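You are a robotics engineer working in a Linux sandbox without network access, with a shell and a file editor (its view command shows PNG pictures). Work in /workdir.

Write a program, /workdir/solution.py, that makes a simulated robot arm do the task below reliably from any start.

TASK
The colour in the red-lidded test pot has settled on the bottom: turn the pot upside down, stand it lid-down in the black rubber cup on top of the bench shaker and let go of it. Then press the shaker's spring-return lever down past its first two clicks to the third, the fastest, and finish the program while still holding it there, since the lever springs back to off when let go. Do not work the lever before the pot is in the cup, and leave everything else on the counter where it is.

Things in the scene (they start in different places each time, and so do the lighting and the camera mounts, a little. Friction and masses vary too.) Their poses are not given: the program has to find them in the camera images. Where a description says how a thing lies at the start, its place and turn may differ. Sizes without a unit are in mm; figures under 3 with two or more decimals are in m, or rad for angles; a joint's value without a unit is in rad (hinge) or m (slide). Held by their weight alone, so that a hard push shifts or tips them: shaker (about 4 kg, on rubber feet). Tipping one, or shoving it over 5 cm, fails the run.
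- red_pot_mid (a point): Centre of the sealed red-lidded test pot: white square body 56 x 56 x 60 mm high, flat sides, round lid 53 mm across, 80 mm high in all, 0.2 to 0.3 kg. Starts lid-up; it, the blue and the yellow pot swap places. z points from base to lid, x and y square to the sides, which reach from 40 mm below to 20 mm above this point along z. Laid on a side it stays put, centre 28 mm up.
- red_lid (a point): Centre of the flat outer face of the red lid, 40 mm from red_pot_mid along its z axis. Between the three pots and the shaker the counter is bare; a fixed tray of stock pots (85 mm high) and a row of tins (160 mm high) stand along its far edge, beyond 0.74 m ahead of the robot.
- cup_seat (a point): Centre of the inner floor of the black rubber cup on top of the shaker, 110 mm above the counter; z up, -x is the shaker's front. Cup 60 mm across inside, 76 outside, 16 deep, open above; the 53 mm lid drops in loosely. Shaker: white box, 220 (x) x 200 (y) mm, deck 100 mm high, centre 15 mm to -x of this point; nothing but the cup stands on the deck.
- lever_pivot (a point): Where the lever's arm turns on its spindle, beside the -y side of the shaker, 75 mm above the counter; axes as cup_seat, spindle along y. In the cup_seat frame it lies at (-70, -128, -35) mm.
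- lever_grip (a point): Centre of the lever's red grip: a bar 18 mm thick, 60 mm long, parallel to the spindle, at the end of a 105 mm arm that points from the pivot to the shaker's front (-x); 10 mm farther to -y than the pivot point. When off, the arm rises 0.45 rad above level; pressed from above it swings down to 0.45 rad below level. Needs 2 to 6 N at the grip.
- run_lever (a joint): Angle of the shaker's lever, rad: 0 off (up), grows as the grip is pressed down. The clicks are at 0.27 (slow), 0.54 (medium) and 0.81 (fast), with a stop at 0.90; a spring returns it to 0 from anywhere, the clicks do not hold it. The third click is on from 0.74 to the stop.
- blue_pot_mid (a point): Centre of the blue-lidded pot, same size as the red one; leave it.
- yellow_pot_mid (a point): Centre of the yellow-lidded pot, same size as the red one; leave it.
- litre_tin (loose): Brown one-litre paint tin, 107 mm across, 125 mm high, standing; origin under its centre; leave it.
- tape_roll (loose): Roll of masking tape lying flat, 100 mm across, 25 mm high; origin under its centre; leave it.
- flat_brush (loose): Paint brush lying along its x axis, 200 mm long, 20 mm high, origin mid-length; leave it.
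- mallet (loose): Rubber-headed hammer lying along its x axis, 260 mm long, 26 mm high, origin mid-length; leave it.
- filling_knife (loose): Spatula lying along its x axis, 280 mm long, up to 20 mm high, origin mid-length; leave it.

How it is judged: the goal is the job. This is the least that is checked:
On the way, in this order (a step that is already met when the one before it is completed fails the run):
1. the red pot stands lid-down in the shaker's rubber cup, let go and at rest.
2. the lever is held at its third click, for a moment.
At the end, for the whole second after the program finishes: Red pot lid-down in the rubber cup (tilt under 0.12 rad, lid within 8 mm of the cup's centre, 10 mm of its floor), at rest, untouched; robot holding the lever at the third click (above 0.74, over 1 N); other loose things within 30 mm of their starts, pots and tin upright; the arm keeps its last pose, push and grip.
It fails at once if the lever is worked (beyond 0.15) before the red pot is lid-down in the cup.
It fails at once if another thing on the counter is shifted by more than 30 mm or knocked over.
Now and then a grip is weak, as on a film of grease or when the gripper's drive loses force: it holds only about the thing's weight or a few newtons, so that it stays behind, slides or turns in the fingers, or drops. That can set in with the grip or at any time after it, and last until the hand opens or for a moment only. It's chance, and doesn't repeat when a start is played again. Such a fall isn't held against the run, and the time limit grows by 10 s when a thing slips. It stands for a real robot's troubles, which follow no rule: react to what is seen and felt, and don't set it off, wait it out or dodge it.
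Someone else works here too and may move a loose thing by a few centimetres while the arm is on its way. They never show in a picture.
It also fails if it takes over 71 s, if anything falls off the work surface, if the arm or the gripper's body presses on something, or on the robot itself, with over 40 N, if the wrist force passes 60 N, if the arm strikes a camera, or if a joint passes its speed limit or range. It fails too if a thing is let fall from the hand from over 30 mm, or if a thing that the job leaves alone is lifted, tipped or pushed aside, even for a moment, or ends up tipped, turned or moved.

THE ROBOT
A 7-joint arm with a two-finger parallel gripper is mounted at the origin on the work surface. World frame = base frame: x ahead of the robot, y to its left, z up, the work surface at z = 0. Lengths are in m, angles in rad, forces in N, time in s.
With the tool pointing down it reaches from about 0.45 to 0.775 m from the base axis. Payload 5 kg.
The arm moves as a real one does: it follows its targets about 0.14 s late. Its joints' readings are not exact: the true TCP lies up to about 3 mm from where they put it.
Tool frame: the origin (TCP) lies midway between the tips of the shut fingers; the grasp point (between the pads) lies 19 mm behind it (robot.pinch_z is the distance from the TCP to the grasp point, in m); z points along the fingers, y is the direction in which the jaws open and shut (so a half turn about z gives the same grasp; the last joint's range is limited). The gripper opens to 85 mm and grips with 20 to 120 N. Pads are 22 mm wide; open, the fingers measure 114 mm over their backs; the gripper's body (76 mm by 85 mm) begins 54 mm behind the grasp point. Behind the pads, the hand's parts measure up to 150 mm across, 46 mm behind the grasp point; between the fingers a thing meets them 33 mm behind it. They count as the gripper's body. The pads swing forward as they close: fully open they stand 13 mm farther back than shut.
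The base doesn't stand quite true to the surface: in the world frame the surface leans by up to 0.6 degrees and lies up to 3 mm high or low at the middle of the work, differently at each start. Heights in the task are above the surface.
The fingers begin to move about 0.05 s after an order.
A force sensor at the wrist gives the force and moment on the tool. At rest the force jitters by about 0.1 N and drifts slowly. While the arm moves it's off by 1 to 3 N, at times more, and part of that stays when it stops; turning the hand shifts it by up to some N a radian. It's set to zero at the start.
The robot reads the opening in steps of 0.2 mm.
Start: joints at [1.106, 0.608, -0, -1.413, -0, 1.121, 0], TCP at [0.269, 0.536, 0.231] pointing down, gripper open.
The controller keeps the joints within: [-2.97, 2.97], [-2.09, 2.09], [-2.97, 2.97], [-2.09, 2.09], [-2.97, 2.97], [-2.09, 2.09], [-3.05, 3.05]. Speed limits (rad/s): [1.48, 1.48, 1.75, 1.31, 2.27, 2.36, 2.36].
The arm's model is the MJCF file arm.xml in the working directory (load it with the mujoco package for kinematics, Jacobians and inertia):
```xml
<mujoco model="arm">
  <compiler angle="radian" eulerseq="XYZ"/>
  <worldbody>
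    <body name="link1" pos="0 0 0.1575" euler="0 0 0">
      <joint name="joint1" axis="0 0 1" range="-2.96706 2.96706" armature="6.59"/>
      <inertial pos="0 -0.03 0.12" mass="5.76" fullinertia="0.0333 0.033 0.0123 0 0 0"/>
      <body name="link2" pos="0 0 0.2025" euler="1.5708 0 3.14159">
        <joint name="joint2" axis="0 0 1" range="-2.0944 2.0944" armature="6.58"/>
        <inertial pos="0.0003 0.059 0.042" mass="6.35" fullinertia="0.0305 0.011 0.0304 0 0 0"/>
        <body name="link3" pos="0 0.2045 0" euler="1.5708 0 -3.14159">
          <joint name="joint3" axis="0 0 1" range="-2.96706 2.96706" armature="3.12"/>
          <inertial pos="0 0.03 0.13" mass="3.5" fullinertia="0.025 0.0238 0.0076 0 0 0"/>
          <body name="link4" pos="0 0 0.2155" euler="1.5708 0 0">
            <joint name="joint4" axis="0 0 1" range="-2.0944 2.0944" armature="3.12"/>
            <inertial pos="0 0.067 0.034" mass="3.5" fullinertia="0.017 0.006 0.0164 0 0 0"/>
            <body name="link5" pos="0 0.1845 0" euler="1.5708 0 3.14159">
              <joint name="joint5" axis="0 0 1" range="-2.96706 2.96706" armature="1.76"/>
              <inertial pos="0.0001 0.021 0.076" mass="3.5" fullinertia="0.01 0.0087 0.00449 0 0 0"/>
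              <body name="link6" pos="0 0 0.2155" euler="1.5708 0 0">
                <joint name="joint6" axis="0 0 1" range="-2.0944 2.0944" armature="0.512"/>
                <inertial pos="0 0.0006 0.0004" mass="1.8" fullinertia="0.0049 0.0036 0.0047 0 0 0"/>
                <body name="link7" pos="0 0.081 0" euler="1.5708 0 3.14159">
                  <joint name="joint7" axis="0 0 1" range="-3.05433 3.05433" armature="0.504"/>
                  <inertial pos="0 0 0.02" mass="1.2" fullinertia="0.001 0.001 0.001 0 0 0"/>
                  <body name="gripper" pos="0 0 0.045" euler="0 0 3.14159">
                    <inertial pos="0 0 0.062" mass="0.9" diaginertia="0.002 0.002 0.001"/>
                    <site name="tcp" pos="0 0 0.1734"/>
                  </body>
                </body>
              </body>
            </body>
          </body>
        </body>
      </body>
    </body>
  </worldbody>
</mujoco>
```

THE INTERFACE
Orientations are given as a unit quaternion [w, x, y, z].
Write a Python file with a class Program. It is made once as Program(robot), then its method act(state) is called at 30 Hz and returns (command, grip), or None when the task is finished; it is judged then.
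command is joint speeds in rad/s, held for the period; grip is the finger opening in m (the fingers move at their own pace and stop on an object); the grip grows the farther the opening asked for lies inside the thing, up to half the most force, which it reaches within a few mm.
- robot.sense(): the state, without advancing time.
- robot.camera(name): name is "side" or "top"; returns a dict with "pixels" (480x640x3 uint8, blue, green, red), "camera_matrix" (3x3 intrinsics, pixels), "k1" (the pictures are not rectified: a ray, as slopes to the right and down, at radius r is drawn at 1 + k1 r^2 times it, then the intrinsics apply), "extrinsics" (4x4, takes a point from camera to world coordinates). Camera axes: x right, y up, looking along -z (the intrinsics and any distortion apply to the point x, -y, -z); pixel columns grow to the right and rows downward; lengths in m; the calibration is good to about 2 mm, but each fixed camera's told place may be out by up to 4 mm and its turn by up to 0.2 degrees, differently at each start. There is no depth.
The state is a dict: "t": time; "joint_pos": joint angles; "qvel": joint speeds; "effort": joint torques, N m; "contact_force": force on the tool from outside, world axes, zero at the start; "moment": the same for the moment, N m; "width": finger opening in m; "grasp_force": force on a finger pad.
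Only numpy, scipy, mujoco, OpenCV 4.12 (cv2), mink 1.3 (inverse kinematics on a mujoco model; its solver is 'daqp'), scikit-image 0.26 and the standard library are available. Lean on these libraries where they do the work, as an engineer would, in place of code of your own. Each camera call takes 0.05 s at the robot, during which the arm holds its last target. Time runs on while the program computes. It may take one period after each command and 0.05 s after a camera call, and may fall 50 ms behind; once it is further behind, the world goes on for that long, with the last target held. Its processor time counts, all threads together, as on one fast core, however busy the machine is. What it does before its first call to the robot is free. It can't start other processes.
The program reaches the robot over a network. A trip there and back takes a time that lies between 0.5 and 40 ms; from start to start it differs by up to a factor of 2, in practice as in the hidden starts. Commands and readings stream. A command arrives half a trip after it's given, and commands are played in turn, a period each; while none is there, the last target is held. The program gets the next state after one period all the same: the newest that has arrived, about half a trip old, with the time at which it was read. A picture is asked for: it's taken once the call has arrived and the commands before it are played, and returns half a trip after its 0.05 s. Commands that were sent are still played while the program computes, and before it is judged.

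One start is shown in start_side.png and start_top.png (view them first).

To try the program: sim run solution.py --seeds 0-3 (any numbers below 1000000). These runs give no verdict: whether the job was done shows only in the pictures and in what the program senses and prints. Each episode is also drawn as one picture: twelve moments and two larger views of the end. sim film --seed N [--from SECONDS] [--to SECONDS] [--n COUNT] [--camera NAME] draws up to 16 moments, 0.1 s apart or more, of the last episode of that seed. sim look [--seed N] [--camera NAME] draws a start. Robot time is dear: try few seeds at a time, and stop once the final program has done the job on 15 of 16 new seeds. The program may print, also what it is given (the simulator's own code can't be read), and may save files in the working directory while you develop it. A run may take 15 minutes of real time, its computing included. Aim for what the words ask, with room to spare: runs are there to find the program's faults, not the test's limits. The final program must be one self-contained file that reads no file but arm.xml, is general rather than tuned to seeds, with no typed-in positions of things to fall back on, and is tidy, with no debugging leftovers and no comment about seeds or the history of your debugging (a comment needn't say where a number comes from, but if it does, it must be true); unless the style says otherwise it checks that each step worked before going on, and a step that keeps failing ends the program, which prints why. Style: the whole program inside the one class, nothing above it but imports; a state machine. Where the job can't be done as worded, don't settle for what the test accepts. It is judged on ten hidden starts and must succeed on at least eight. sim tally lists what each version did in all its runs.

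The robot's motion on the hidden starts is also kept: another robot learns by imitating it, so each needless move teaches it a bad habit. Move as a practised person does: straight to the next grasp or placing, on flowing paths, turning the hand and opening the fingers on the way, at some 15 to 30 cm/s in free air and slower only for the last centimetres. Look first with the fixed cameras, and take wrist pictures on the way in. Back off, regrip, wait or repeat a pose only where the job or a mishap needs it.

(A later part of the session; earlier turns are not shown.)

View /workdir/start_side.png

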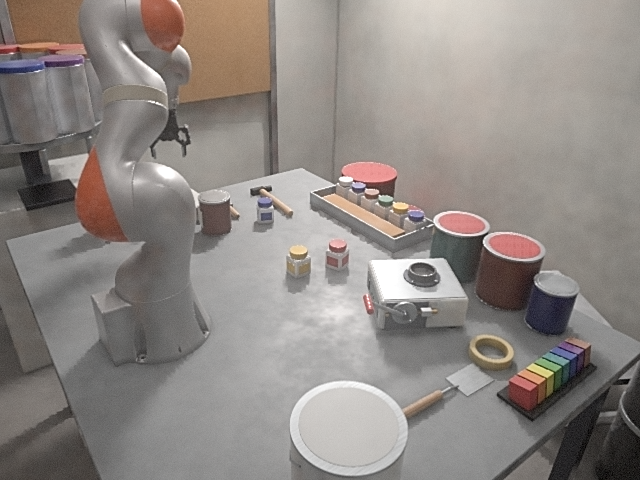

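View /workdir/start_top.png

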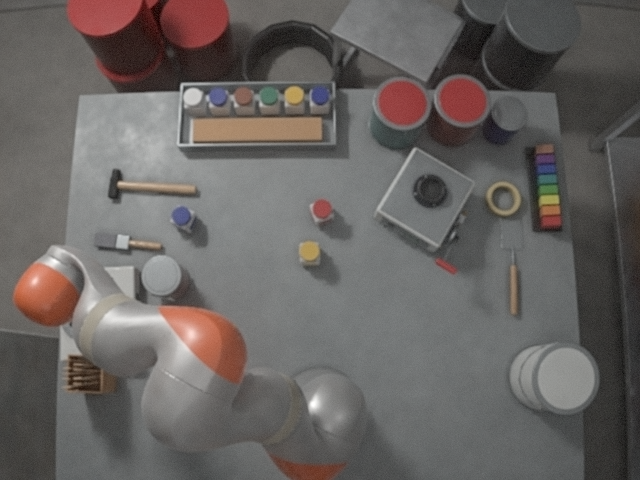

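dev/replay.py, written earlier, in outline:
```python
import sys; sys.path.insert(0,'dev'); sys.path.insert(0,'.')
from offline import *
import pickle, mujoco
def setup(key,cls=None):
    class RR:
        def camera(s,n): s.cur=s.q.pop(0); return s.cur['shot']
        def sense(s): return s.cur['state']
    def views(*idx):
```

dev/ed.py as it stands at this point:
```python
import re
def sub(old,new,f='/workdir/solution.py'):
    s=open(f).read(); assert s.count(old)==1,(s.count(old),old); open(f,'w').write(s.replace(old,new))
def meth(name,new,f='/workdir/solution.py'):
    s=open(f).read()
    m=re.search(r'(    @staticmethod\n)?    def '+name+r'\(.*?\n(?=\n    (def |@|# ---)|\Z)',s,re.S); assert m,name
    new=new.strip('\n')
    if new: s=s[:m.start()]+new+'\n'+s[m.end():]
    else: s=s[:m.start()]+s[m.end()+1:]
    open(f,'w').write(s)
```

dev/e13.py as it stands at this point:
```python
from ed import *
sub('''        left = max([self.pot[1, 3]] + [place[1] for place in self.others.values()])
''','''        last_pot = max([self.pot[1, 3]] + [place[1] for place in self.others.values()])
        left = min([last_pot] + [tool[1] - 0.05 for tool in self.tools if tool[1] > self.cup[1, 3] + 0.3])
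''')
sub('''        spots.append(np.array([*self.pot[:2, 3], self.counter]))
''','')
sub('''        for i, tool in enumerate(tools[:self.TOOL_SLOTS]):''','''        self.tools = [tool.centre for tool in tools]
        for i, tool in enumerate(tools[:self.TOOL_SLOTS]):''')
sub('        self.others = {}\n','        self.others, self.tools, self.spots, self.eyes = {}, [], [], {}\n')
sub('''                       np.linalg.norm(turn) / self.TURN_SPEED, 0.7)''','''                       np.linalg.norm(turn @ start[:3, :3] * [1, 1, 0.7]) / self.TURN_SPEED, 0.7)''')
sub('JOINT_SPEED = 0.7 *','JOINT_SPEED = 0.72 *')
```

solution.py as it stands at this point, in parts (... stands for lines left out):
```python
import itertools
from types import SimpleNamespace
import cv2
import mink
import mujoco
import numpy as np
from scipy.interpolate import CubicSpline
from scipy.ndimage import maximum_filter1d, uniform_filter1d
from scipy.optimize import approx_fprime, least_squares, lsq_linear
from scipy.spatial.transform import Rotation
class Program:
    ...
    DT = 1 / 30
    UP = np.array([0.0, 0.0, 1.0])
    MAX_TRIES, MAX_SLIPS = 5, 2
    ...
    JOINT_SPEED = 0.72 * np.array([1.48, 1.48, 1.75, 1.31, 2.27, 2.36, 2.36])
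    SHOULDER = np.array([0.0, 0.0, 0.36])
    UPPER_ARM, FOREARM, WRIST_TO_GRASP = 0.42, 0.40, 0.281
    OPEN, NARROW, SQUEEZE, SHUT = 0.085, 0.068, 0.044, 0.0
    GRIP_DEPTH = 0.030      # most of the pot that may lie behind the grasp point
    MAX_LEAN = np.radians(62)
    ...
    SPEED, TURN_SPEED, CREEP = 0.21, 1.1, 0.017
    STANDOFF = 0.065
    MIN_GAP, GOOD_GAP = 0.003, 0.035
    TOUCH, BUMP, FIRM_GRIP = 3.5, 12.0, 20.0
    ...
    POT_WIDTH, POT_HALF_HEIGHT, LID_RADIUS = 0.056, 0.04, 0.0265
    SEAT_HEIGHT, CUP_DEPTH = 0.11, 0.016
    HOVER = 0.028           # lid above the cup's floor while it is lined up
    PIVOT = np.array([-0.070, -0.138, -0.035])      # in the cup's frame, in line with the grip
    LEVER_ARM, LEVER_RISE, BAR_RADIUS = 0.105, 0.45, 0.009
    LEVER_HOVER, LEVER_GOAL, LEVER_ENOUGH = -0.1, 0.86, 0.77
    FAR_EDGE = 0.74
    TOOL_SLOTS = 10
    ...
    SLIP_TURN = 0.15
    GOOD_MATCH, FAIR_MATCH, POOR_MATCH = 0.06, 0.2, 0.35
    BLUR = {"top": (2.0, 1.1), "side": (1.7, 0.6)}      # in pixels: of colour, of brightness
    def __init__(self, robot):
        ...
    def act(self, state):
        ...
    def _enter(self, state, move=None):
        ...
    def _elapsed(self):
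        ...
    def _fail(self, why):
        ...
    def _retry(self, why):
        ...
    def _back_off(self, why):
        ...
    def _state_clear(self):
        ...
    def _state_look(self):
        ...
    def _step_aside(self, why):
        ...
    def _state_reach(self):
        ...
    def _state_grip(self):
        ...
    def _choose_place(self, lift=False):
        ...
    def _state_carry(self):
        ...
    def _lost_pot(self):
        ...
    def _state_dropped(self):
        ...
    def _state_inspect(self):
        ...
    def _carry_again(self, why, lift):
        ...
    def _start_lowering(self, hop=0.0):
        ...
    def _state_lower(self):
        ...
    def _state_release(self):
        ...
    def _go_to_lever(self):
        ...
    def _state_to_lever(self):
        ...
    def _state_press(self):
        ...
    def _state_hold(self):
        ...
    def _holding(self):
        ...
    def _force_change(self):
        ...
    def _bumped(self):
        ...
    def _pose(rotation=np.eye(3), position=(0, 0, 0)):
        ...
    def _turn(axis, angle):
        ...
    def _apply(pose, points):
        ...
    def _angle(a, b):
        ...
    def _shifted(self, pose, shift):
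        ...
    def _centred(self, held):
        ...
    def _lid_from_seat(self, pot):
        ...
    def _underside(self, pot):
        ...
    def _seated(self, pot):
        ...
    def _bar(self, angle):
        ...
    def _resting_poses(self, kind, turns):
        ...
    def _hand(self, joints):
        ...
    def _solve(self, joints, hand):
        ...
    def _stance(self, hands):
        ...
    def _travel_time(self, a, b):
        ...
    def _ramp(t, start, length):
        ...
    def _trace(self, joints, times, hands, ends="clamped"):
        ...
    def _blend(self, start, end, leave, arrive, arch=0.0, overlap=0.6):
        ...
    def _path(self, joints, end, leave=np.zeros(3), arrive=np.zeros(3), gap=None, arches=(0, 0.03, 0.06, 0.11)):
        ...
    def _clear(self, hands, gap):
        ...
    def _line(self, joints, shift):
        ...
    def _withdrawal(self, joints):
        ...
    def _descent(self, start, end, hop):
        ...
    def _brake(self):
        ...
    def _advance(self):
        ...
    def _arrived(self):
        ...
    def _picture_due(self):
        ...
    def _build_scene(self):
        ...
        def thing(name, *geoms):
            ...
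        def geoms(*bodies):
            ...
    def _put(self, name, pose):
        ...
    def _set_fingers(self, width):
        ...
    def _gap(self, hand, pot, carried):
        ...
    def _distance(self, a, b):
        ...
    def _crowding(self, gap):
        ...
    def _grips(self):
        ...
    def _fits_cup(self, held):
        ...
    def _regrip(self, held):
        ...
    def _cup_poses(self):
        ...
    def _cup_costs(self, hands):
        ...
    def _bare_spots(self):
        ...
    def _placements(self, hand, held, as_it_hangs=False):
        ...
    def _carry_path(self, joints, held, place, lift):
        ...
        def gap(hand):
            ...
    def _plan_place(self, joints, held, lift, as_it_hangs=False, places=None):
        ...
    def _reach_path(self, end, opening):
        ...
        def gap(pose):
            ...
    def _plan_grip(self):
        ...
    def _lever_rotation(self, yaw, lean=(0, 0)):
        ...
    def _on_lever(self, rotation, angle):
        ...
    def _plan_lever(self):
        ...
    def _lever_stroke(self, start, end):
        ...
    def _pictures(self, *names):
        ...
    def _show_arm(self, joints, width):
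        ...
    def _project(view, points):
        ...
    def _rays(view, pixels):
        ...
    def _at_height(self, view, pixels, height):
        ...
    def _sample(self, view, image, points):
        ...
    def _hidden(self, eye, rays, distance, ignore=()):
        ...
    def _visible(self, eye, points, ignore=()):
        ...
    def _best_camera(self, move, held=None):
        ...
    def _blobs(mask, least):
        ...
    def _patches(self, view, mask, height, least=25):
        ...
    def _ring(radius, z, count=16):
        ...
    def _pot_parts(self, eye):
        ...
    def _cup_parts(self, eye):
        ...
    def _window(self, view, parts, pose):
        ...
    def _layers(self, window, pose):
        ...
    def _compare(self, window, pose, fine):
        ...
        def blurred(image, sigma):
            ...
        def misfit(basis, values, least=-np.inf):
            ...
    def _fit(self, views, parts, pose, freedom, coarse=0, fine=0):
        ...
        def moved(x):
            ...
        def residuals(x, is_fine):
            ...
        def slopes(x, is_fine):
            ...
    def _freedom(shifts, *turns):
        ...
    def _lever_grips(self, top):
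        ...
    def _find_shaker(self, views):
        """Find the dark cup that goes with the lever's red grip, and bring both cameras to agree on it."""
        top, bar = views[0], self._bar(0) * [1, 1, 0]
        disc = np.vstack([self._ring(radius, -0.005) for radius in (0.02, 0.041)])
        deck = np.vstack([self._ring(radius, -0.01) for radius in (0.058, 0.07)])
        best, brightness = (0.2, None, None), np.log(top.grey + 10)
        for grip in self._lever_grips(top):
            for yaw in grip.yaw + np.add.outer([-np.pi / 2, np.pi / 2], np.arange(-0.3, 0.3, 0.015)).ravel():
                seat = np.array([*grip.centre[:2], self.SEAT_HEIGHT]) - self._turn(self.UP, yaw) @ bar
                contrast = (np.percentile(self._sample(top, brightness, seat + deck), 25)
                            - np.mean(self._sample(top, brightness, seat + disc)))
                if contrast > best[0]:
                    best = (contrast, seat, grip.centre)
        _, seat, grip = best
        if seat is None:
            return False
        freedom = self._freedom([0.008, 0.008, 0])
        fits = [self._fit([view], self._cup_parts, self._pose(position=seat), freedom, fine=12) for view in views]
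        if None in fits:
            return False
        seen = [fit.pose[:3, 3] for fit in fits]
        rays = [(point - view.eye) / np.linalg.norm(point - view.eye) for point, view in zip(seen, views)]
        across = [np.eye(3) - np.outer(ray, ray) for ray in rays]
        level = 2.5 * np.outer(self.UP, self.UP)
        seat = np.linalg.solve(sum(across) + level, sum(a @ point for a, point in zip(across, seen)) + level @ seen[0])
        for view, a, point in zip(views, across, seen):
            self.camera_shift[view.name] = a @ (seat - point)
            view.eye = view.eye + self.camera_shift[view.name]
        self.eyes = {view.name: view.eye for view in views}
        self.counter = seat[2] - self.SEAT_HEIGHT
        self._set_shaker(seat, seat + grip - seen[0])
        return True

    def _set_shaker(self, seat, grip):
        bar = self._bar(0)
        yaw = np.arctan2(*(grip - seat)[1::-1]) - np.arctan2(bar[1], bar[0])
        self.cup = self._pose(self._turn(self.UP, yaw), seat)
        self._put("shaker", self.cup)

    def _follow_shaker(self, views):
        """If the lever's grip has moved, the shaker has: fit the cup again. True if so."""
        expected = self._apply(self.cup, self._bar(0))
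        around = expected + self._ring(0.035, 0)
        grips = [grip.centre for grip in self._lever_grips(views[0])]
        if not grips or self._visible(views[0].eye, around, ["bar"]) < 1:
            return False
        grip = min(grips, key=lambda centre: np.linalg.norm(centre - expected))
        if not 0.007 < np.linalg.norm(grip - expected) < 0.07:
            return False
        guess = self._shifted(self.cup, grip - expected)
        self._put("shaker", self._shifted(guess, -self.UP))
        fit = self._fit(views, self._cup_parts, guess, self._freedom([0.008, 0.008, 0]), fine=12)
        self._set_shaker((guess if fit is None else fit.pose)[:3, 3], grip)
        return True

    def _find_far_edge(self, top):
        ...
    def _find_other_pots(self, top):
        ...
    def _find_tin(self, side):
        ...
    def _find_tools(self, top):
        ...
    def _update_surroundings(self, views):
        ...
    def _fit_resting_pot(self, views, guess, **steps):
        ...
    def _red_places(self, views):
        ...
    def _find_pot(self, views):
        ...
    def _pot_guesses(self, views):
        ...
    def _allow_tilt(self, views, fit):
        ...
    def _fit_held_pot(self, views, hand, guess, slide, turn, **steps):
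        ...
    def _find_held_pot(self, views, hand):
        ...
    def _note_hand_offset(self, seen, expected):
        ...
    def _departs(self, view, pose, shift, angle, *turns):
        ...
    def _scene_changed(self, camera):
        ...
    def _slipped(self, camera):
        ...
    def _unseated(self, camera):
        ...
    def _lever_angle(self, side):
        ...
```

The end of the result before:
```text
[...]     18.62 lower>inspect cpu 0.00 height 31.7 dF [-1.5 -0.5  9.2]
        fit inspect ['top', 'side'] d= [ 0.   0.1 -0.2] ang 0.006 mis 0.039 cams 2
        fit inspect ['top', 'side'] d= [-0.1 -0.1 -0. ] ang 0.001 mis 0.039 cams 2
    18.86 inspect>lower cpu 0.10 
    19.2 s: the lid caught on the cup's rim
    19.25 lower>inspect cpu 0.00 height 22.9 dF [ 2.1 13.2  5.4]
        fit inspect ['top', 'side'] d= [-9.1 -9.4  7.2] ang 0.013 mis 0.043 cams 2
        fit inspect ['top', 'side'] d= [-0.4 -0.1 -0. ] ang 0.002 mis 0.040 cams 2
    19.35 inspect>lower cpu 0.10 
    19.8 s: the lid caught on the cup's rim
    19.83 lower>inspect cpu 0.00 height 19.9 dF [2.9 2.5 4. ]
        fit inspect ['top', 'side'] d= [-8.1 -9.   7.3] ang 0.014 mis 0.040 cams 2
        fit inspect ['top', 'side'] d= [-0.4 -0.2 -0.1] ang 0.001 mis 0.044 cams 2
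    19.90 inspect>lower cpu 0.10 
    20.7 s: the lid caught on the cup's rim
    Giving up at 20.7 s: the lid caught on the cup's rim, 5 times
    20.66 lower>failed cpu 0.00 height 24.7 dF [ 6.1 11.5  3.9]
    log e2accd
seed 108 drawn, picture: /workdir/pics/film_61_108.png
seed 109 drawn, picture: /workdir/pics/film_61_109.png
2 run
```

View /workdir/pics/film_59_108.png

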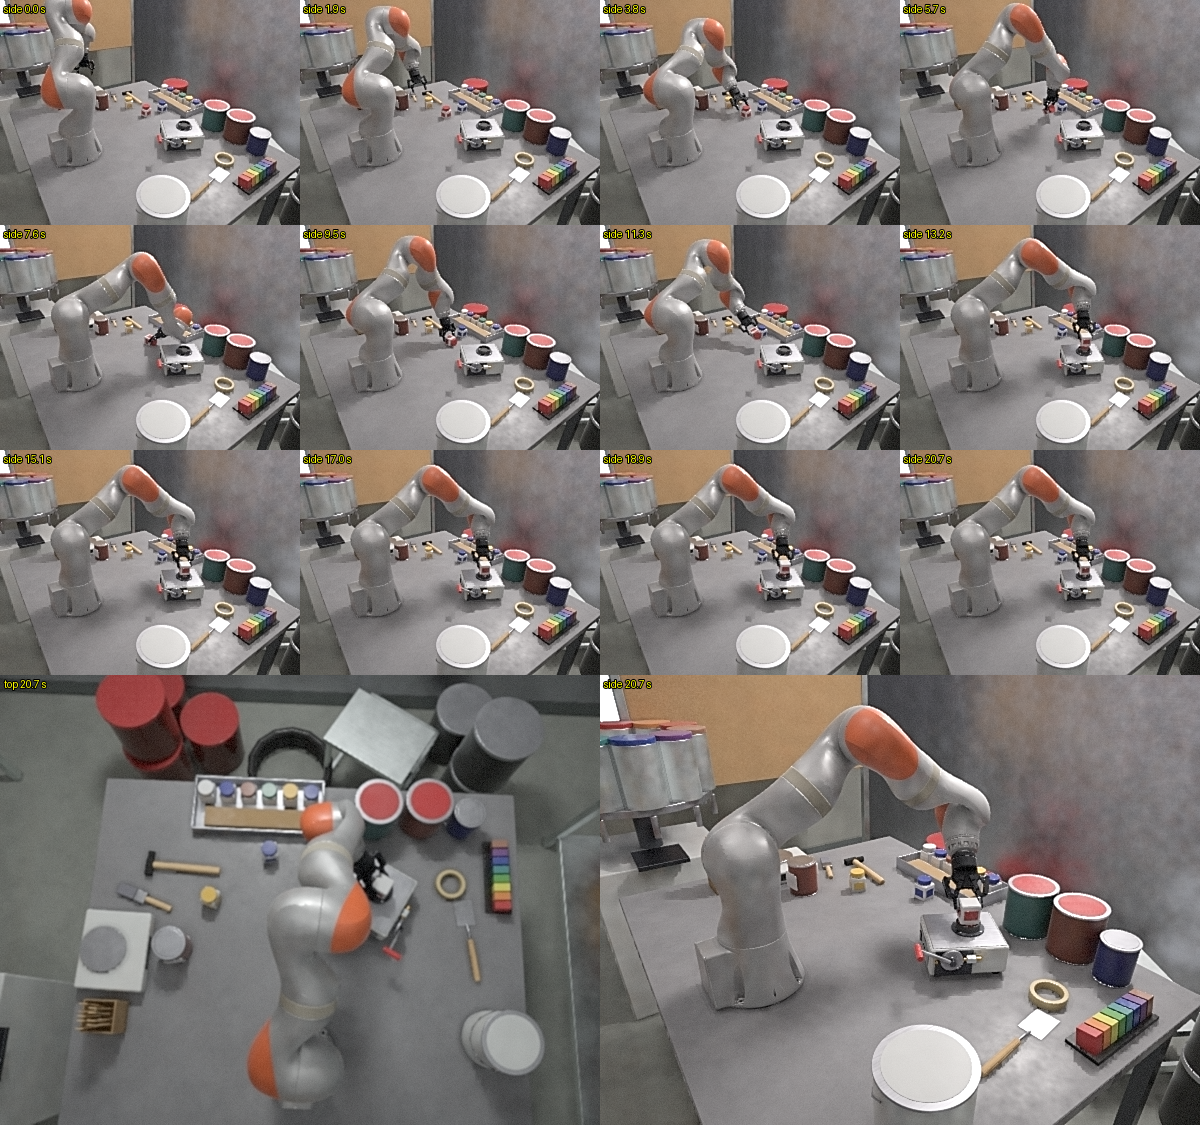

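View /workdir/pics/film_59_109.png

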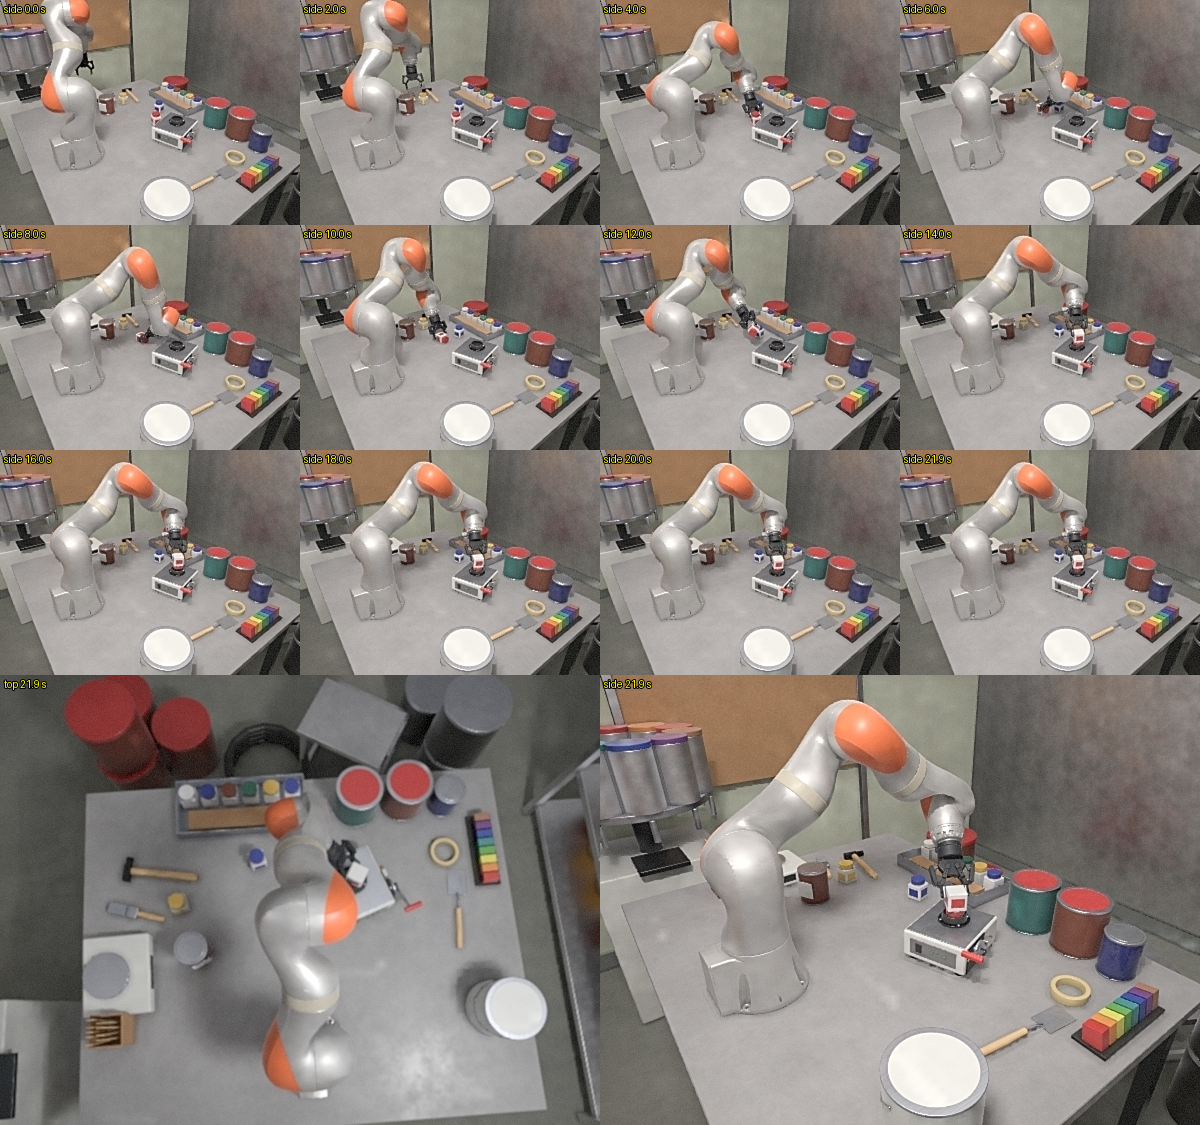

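```bash
cd /workdir && cat > dev/cupview.py <<'E'
import sys; sys.path.insert(0,'dev')
from replay import *
rows=[]
for key in sys.argv[1:]:
    fits=[]
    class P(solution.Program):
        def _fit(s,v,parts,pose,*a,**k):
            f=super()._fit(v,parts,pose,*a,**k)
            if parts==s._cup_parts: fits.append((v[0].name,v[0].eye.copy(),pose,f))
            return f
    L,p,views=setup(key,P); T=[]
    print(key,p.cup[:3,3].round(4),{k:(v*1e3).round(1) for k,v in p.camera_shift.items()},[((f.pose-g)[:3,3]*1e3).round(1) for _,_,g,f in fits],[round(f.cost,3) for *_,f in fits])
    for i,(n,eye,g,f) in enumerate(fits[-2:]):
        v=views(i)[0]; v.eye=eye; z=6;half=28
        c=np.round(p._project(v,f.pose[:3,3])).astype(int)-half
        im=cv2.resize(L['pics'][i]['shot']['pixels'][c[1]:c[1]+2*half,c[0]:c[0]+2*half],None,fx=z,fy=z,interpolation=cv2.INTER_CUBIC); o=im.copy()
        for s,_ in p._cup_parts(None):
            u=(p._project(v,p._apply(f.pose,s))-c+.5)*z; cv2.polylines(o,[cv2.convexHull(u.astype(np.int32))],True,(0,255,0),1)
        u=(p._project(v,p._apply(g,p._cup_parts(None)[3][0]))-c+.5)*z; cv2.polylines(o,[cv2.convexHull(u.astype(np.int32))],True,(0,0,255),1)
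        T+=[im,o]
    rows.append(np.hstack(T))
cv2.imwrite('dev/m.png',np.vstack(rows[:4]))
E
OMP_NUM_THREADS=1 python dev/cupview.py 68f32e e2accd 41b3a1 $(ls -t data/run_* | head -28 | tail -24| sed 's/.*run_//;s/.pkl//')
```

View /workdir/dev/m.png

```text
68f32e [ 0.537 -0.244  0.11 ] {'top': array([-1.6,  0.8, -0.6]), 'side': array([ 1.6, -0.8,  1. ])} [array([-2.1, -1.2,  0. ]), array([-6.7, -0.8,  0. ])] [np.float64(0.106), np.float64(0.537)]
e2accd [ 0.525 -0.187  0.109] {'top': array([-2.9,  0.5, -0.8]), 'side': array([ 2.9, -0.5,  2.7])} [array([-1.1,  3.5,  0. ]), array([-10.7,   0.5,   0. ])] [np.float64(0.084), np.float64(0.23)]
41b3a1 [ 0.513 -0.14   0.109] {'top': array([-1.3, -0.8, -0.2]), 'side': array([1.3, 0.8, 2.6])} [array([-1.4, -1.5,  0. ]), array([-7.9, -7.6,  0. ])] [np.float64(0.07), np.float64(0.353)]
68f32e [ 0.537 -0.244  0.11 ] {'top': array([-1.6,  0.8, -0.6]), 'side': array([ 1.6, -0.8,  1. ])} [array([-2.1, -1.2,  0. ]), array([-6.7, -0.8,  0. ])] [np.float64(0.106), np.float64(0.537)]
355bad [ 0.569 -0.248  0.11 ] {'top': array([-0.1,  0.8, -0.2]), 'side': array([ 0.1, -0.8, -0.8])} [array([-1.9, -1.3,  0. ]), array([-0.9,  1.7,  0. ])] [np.float64(0.108), np.float64(0.334)]
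41b3a1 [ 0.513 -0.14   0.109] {'top': array([-1.3, -0.8, -0.2]), 'side': array([1.3, 0.8, 2.6])} [array([-1.4, -1.5,  0. ]), array([-7.9, -7.6,  0. ])] [np.float64(0.07), np.float64(0.353)]
a5e2c3 [ 0.569 -0.203  0.111] {'top': array([-0.5,  1.4, -0.4]), 'side': array([ 0.5, -1.4, -1. ])} [array([2. , 0.1, 0. ]), array([2.7, 5. , 0. ])] [np.float64(0.073), np.float64(0.18)]
066899 [ 0.508 -0.281  0.11 ] {'top': array([ 0.7, -1.5,  0.4]), 'side': array([-0.7,  1.5,  0.9])} [array([ 1.1, -3.3,  0. ]), array([ 0.9, -8.2,  0. ])] [np.float64(0.104), np.float64(0.176)]
aecc0c [ 0.57  -0.234  0.111] {'top': array([ 0.3,  1.7, -0.1]), 'side': array([-0.3, -1.7, -2.3])} [array([0.1, 2.3, 0. ]), array([4.7, 9.6, 0. ])] [np.float64(0.071), np.float64(0.176)]
a98b00 [ 0.538 -0.312  0.11 ] {'top': array([ 1.7, -1.7,  0.8]), 'side': array([-1.7,  1.7, -0.2])} [array([-0.4,  0.2,  0. ]), array([ 3.3, -3.3,  0. ])] [np.float64(0.048), np.float64(0.112)]
78cced [ 0.592 -0.107  0.11 ] {'top': array([ 1.2, -1.6,  0.5]), 'side': array([-1.2,  1.6,  0.6])} [array([-2.3,  2.2,  0. ]), array([-1.1, -2.4,  0. ])] [np.float64(0.131), np.float64(0.133)]
2a699e [ 0.556 -0.059  0.112] {'top': array([0.6, 2. , 0.1]), 'side': array([-0.6, -2. , -3.8])} [array([-0.9,  1.8,  0. ]), array([ 6.4, 13.7,  0. ])] [np.float64(0.107), np.float64(0.181)]
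2b0bc3 [ 0.55  -0.245  0.108] {'top': array([ 0.2, -3.4,  0.6]), 'side': array([-0.2,  3.4,  3.7])} [array([-2.4, -0.2,  0. ]), array([ -8. , -13.6,   0. ])] [np.float64(0.105), np.float64(0.248)]
f9b251 [ 0.609 -0.232  0.109] {'top': array([-2.6,  0.8, -0.9]), 'side': array([ 2.6, -0.8,  2.3])} [array([ 0.3, -1.3,  0. ]), array([-8.6, -2.9,  0. ])] [np.float64(0.046), np.float64(0.208)]
cfc184 [ 0.584 -0.085  0.111] {'top': array([ 1.8, -0.4,  0.6]), 'side': array([-1.8,  0.4, -1.7])} [array([1.3, 0.1, 0. ]), array([7.6, 2.3, 0. ])] [np.float64(0.078), np.float64(0.108)]
693405 [ 0.584 -0.109  0.111] {'top': array([-2.4,  2.7, -0.9]), 'side': array([ 2.4, -2.7, -0.5])} [array([ 2.7, -1.4,  0. ]), array([-1.1,  5.7,  0. ])] [np.float64(0.088), np.float64(0.139)]
5f8883 [ 0.581 -0.169  0.11 ] {'top': array([-4.3,  2.5, -1.5]), 'side': array([ 4.3, -2.5,  2.2])} [array([ 0.5, -2. ,  0. ]), array([-11.3,   0.1,   0. ])] [np.float64(0.091), np.float64(0.201)]
e11c59 [ 0.554 -0.141  0.109] {'top': array([-0.6, -1.5, -0. ]), 'side': array([0.6, 1.5, 2.5])} [array([0.7, 2.4, 0. ]), array([-4.4, -5.1,  0. ])] [np.float64(0.102), np.float64(0.187)]
d60dbc [ 0.548 -0.287  0.111] {'top': array([-0.5,  1.6, -0.4]), 'side': array([ 0.5, -1.6, -1.1])} [array([ 0.3, -0.1,  0. ]), array([0.9, 5. , 0. ])] [np.float64(0.041), np.float64(0.066)]
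5e2d3b [ 0.575 -0.251  0.111] {'top': array([-1.3,  2.1, -0.7]), 'side': array([ 1.3, -2.1, -0.9])} [array([-4.4,  1.2,  0. ]), array([-5.3,  7.5,  0. ])] [np.float64(0.131), np.float64(0.316)]
239697 [ 0.626 -0.266  0.11 ] {'top': array([-1.3,  0.5, -0.5]), 'side': array([ 1.3, -0.5,  1.3])} [array([-1.2, -1.5,  0. ]), array([-6.3, -2.5,  0. ])] [np.float64(0.091), np.float64(0.478)]
1c1250 [ 0.541 -0.261  0.111] {'top': array([ 0.2,  2.1, -0.3]), 'side': array([-0.2, -2.1, -2.7])} [array([1.7, 0.4, 0. ]), array([6.5, 9.2, 0. ])] [np.float64(0.047), np.float64(0.113)]
922385 [ 0.605 -0.226  0.111] {'top': array([ 0.1,  1. , -0.1]), 'side': array([-0.1, -1. , -1.4])} [array([0.9, 1.1, 0. ]), array([3.4, 5.6, 0. ])] [np.float64(0.069), np.float64(0.118)]
82d1d8 [ 0.516 -0.255  0.11 ] {'top': array([0.1, 0. , 0. ]), 'side': array([-0.1, -0. , -0.1])} [array([ 0. , -0.5,  0. ]), array([ 0.3, -0.4,  0. ])] [np.float64(0.07), np.float64(0.255)]
e57ab2 [ 0.58  -0.308  0.11 ] {'top': array([-1.6,  2.1, -0.9]), 'side': array([ 1.6, -2.1, -0.2])} [array([ 0.1, -0. ,  0. ]), array([-2.8,  5.1,  0. ])] [np.float64(0.074), np.float64(0.253)]
9e22cd [ 0.538 -0.256  0.108] {'top': array([ 2.4, -5. ,  1.4]), 'side': array([-2.4,  5. ,  2.7])} [array([ 1.5, -0.7,  0. ]), array([  1.9, -16. ,   0. ])] [np.float64(0.055), np.float64(0.126)]
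d662c2 [ 0.54  -0.226  0.109] {'top': array([-1.6,  0.1, -0.4]), 'side': array([ 1.6, -0.1,  1.8])} [array([ 0.3, -1.8,  0. ]), array([-5.8, -4.6,  0. ])] [np.float64(0.071), np.float64(0.215)]
```

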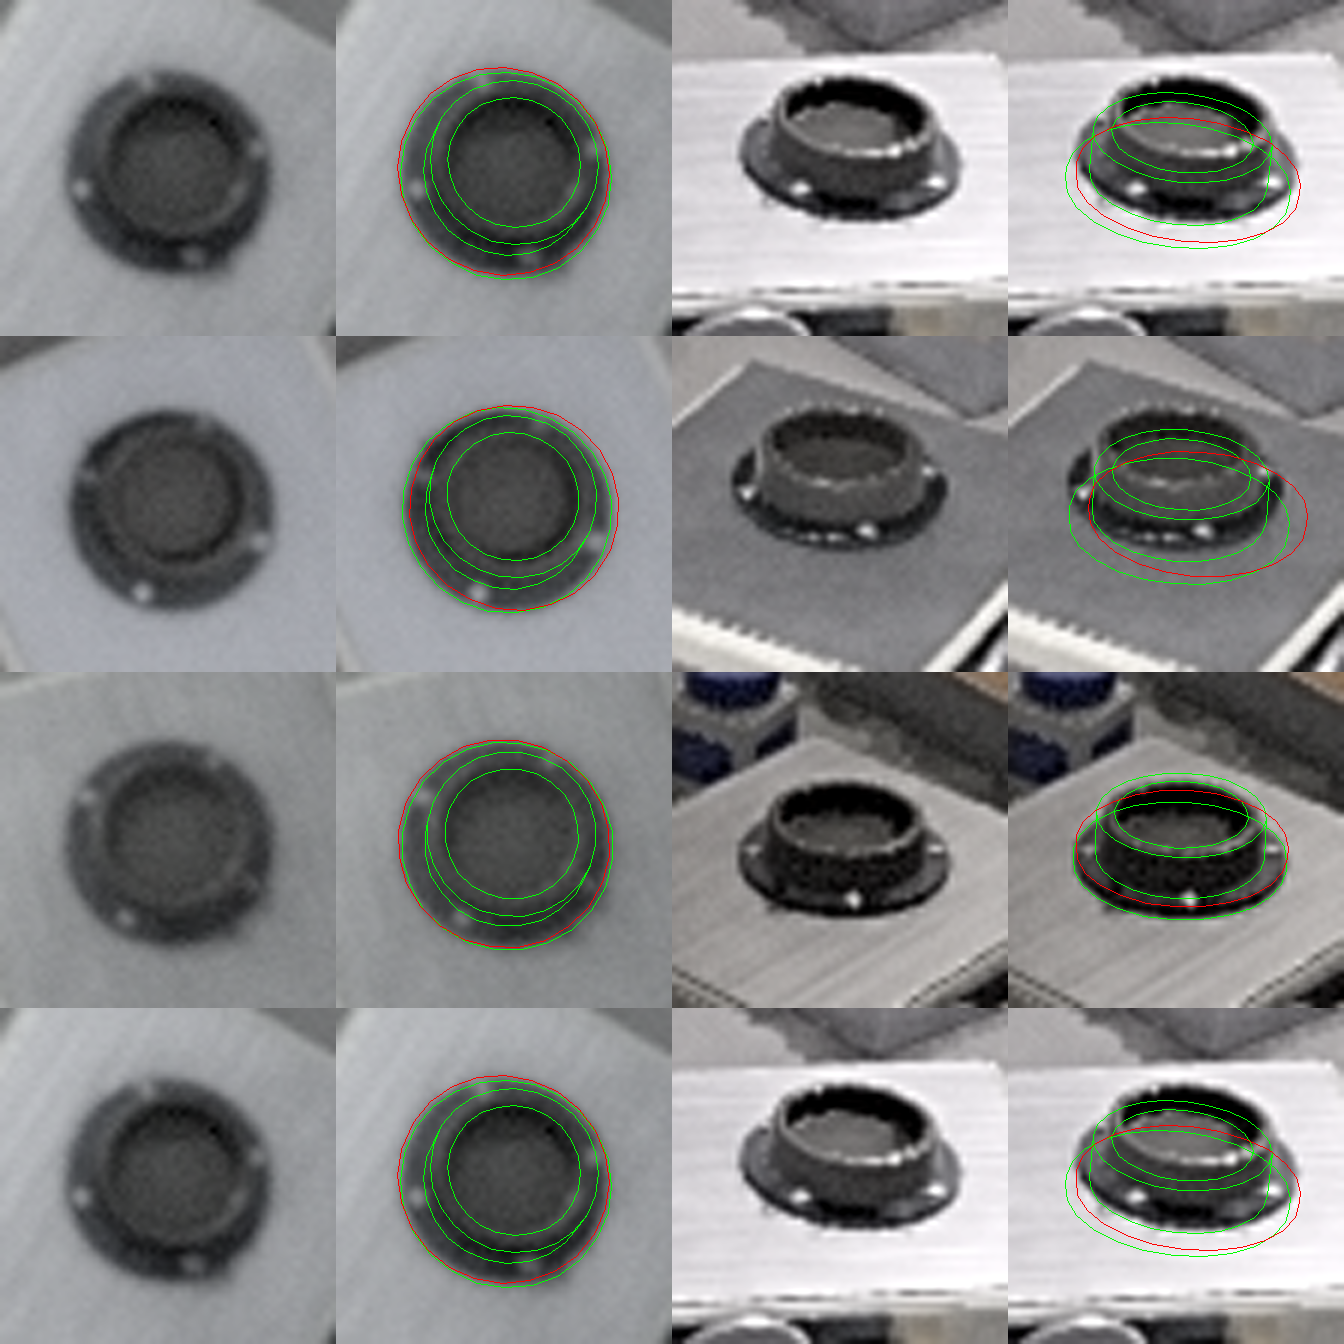

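```bash
cd /workdir/dev && cat > e13.py <<'E'
from ed import *
sub('''        freedom = self._freedom([0.008, 0.008, 0])
        fits = [self._fit([view], self._cup_parts, self._pose(position=seat), freedom, fine=12) for view in views]
        if None in fits:
            return False
        seen = [fit.pose[:3, 3] for fit in fits]
''','''        seen = [self._find_cup(view, seat) for view in views]
        if any(point is None for point in seen):
            return False
''')
sub('''    def _set_shaker(self''','''    def _find_cup(self, view, seat):
        """Where one camera has the cup's seat, near `seat`: search for its dark outline, then fit its parts."""
        centre = self._project(view, seat)
        corners = self._project(view, seat + np.vstack([shape for shape, _ in self._cup_parts(view.eye)]))
        reach, inside = 12, np.zeros((73, 73), np.uint8)
        middle = np.array(inside.shape) // 2
        cv2.fillConvexPoly(inside, cv2.convexHull(np.int32(16 * (corners - centre + middle))), 1, shift=4)
        brush = cv2.getStructuringElement(cv2.MORPH_ELLIPSE, (7, 7))
        band = cv2.morphologyEx(inside, cv2.MORPH_GRADIENT, brush)
        picture = cv2.getRectSubPix(np.log(view.grey + 10), [size + 2 * reach for size in inside.shape], centre)
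        scores = cv2.matchTemplate(picture, np.float32(1 - inside), cv2.TM_CCOEFF_NORMED, mask=band)
        pixel = centre + cv2.minMaxLoc(scores)[3] - reach
        guess = self._pose(position=self._at_height(view, pixel, seat[2])[0])
        fit = self._fit([view], self._cup_parts, guess, self._freedom([0.008, 0.008, 0]), fine=12)
        return None if fit is None else fit.pose[:3, 3]

    def _set_shaker(self''')
sub('''        fit = self._fit(views, self._cup_parts, guess, self._freedom([0.008, 0.008, 0]), fine=12)
        self._set_shaker((guess if fit is None else fit.pose)[:3, 3], grip)
''','''        seat = self._find_cup(views[0], guess[:3, 3])
        self._set_shaker(guess[:3, 3] if seat is None else seat, grip)
''')
E
python e13.py; cd ..; cat dev/offline.py | head -30; ls data | head -5;  OMP_NUM_THREADS=1 python dev/cupview.py 68f32e e2accd 239697 9e22cd
```

View /workdir/dev/m.png

```text
import sys,time; sys.path.insert(0,'dev'); sys.path.insert(0,'.')
from cam import load
import numpy as np, cv2, solution
np.set_printoptions(precision=3,suppress=True,linewidth=160)
class R:
    pinch_z=.0187
    def __init__(s,d): s.d=d
    def camera(s,n): return s.d[n][0]
    def sense(s): return s.d['state']
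def draw(p,v,im):
    m,d=p.scene,p.scene_data
    import mujoco,itertools; mujoco.mj_kinematics(m,d)
    for g in range(m.ngeom):
        t=m.geom_type[g]; s=m.geom_size[g]
        if t==6 and s.max()<.5: P=np.array(list(itertools.product((-1,1),repeat=3)))*s
        elif t==5: P=np.vstack([p._ring(s[0],z) for z in(-s[1],s[1])])
        elif t==3: P=np.vstack([p._ring(s[0],z) for z in(-s[1],s[1])])
        elif t==2: P=np.vstack([p._ring(s[0]*np.cos(a),s[0]*np.sin(a)) for a in np.linspace(-1.5,1.5,7)])
        else: continue
        if d.geom_xpos[g][2]<-.3: continue
        u=p._project(v,P@d.geom_xmat[g].reshape(3,3).T+d.geom_xpos[g])
        cv2.polylines(im,[cv2.convexHull((u*16).astype(np.int32))],True,(0,255,0),1,cv2.LINE_AA,4)
    return im
if __name__=='__main__':
  T=[]
  for i in map(int,sys.argv[1:]) if len(sys.argv)>1 else range(24):
    d=load(i); r=R(d); p=solution.Program(r); p.now=d['state']; p.target=p.now['joint_pos'].copy()
    t0=time.process_time(); V=p._pictures('top','side'); ok=p._find_shaker(V)
    if not ok: print(i,'NO SHAKER'); continue
    p._find_far_edge(V[0]); p._update_surroundings(V); t1=time.process_time(); p.pot=p._find_pot(V); t2=time.process_time()
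run_066899.pkl
run_1c1250.pkl
run_239697.pkl
run_2a699e.pkl
run_2b0bc3.pkl
68f32e [ 0.54  -0.242  0.112] {'top': array([2. , 2.3, 0.2]), 'side': array([-2. , -2.3, -5.2])} [array([0.6, 1.5, 0. ]), array([-0.1,  1.1,  0. ])] [np.float64(0.106), np.float64(0.495)]
e2accd [ 0.527 -0.182  0.112] {'top': array([-0.4,  4.4, -0.7]), 'side': array([ 0.4, -4.4, -4.8])} [array([-1.2,  0.8,  0. ]), array([3.7, 3.4, 0. ])] [np.float64(0.083), np.float64(0.182)]
239697 [ 0.626 -0.266  0.11 ] {'top': array([-1.3,  0.4, -0.5]), 'side': array([ 1.3, -0.4,  1.3])} [array([1.4, 1.4, 0. ]), array([4.1, 3.3, 0. ])] [np.float64(0.091), np.float64(0.467)]
9e22cd [ 0.538 -0.256  0.108] {'top': array([ 2.4, -5. ,  1.4]), 'side': array([-2.4,  5. ,  2.7])} [array([-1.3, -0.5,  0. ]), array([2.5, 2.5, 0. ])] [np.float64(0.055), np.float64(0.112)]
```

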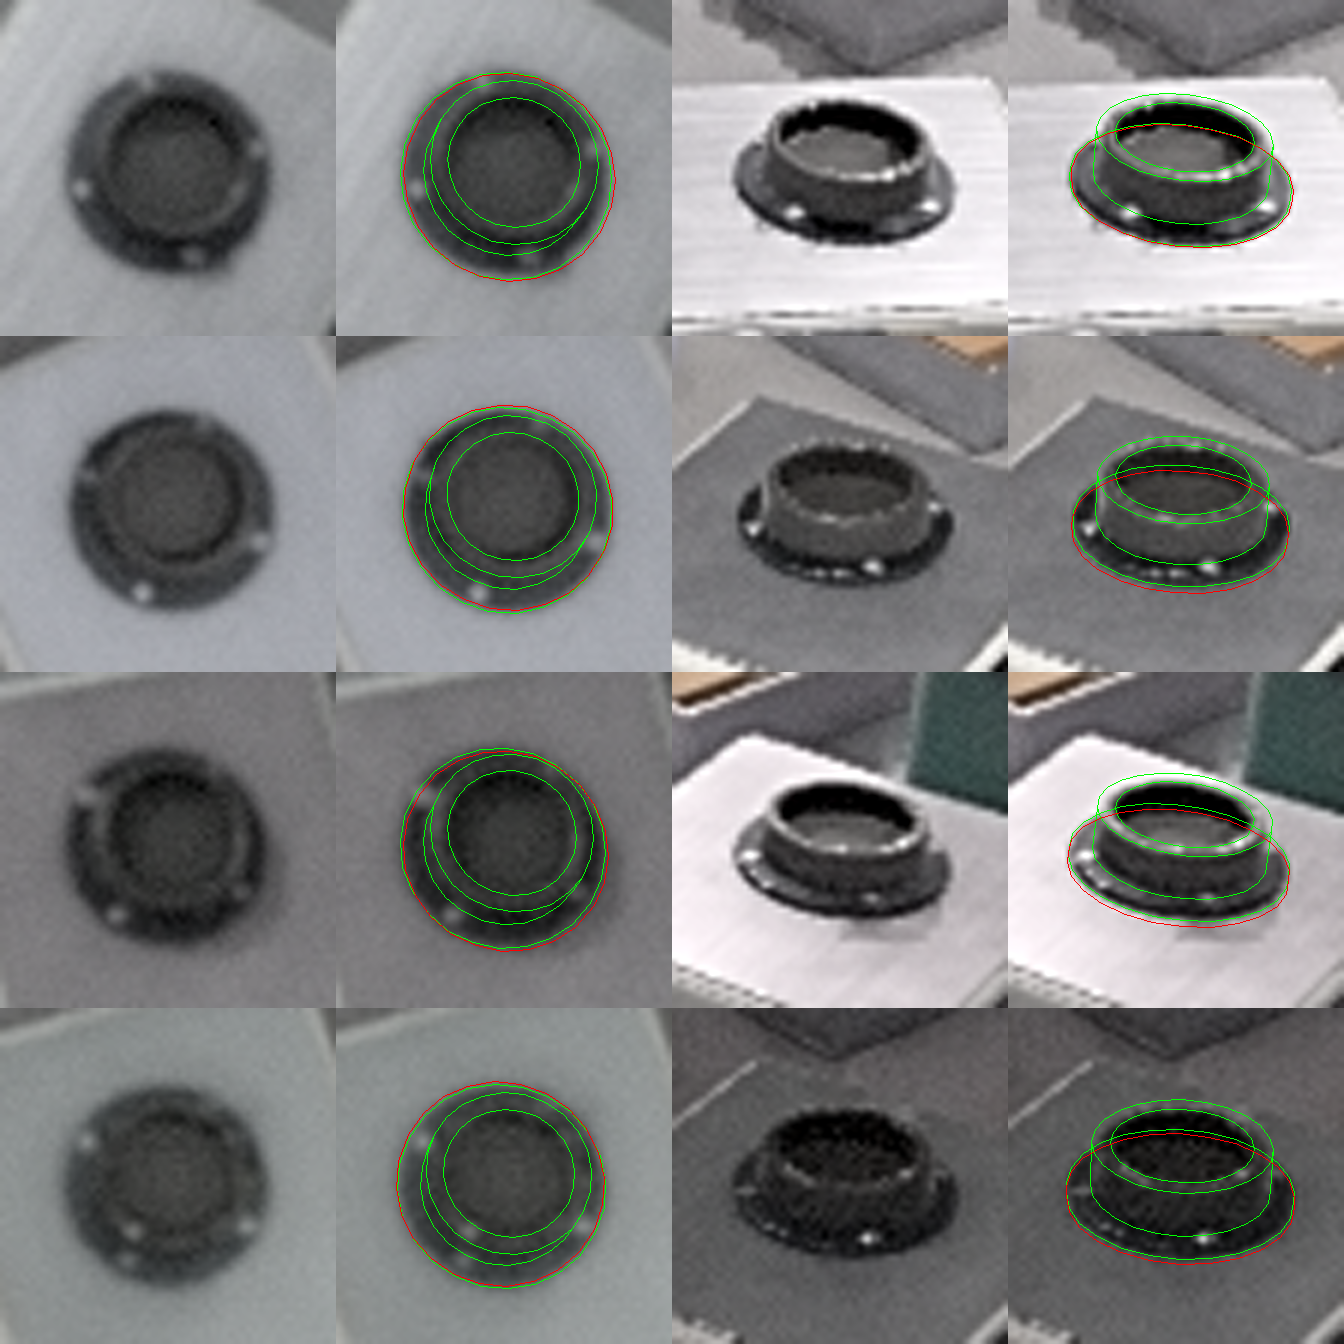

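```bash
cd /workdir && cat > dev/cuptest.py <<'E'
import sys; sys.path.insert(0,'dev')
from replay import *
import glob,copy
S=[]
for i in range(24):
    d=load(i); S.append((str(i),d['top'][0],d['side'][0],d['state']))
for k in sys.argv[1:]:
    L=pickle.load(open(f'data/run_{k}.pkl','rb')); S.append((k,L['pics'][0]['shot'],L['pics'][1]['shot'],L['pics'][1]['state']))
rng=np.random.default_rng(0)
for name,top,side,st in S:
    px=[];z=None
    for trial in range(13):
        d={'top':[dict(top)],'side':[dict(side)],'state':st}
        for n in('top','side'):
            E=np.array(d[n][0]['extrinsics']); 
            if trial: E[:3,3]+=rng.uniform(-.007,.007,3)
            d[n][0]['extrinsics']=E
        if not trial: p=solution.Program(R(d))
        p.robot=R(d); p.now=st; p.counter=0; p.camera_shift={n:np.zeros(3) for n in p.BLUR}; p._put('shaker',p._pose(position=[0,0,-2]))
        V=p._pictures('top','side')
        if not p._find_shaker(V): px.append(np.full(4,np.nan)); continue
        px.append(np.concatenate([p._project(v,p.cup[:3,3]) for v in V]))
        if not trial:
            p._find_far_edge(V[0]); p._update_surroundings(V); q=p._find_pot(V); z=(q[2,3]-p.counter-.04)*1e3
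    px=np.array(px); print(name,'pot z err %.1f'%z,'max dev px',np.abs(px-px[0]).max(0).round(2))
E
OMP_NUM_THREADS=1 python dev/cuptest.py 68f32e e2accd
```

```text
0 pot z err 1.3 max dev px [0.   0.02 0.08 0.05]
1 pot z err -0.9 max dev px [0.03 0.02 0.04 0.03]
2 pot z err 2.0 max dev px [0.02 0.03 0.04 0.02]
3 pot z err -4.2 max dev px [0.02 0.03 0.11 0.05]
4 pot z err -0.5 max dev px [0.   0.02 0.13 0.1 ]
5 pot z err 3.9 max dev px [0.03 0.02 0.05 0.02]
6 pot z err -1.5 max dev px [0.01 0.01 0.02 0.1 ]
7 pot z err 3.2 max dev px [0.02 0.05 0.07 0.05]
8 pot z err -2.2 max dev px [0.05 0.03 0.06 0.03]
9 pot z err -1.5 max dev px [0.02 0.02 0.05 0.02]
10 pot z err 1.4 max dev px [0.03 0.01 0.05 0.1 ]
11 pot z err -1.1 max dev px [0.01 0.03 0.03 0.1 ]
12 pot z err -3.2 max dev px [0.01 0.02 0.06 0.04]
13 pot z err 0.6 max dev px [0.01 0.01 0.01 0.02]
14 pot z err -1.6 max dev px [0.01 0.06 0.03 0.08]
15 pot z err 3.3 max dev px [0.06 0.07 0.05 0.06]
16 pot z err -3.3 max dev px [0.01 0.02 0.09 0.05]
17 pot z err 2.0 max dev px [0.01 0.03 0.05 0.03]
18 pot z err 1.8 max dev px [0.02 0.02 0.04 0.06]
19 pot z err 2.0 max dev px [0.02 0.04 0.03 0.14]
20 pot z err -2.3 max dev px [0.01 0.02 0.02 0.07]
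21 pot z err -6.2 max dev px [0.03 0.04 0.12 0.04]
22 pot z err -3.0 max dev px [0.02 0.02 0.14 0.1 ]
23 pot z err -5.9 max dev px [0.02 0.06 0.02 0.07]
68f32e pot z err 1.3 max dev px [0.01 0.01 0.05 0.13]
e2accd pot z err -2.6 max dev px [0.01 0.01 0.04 0.03]
```

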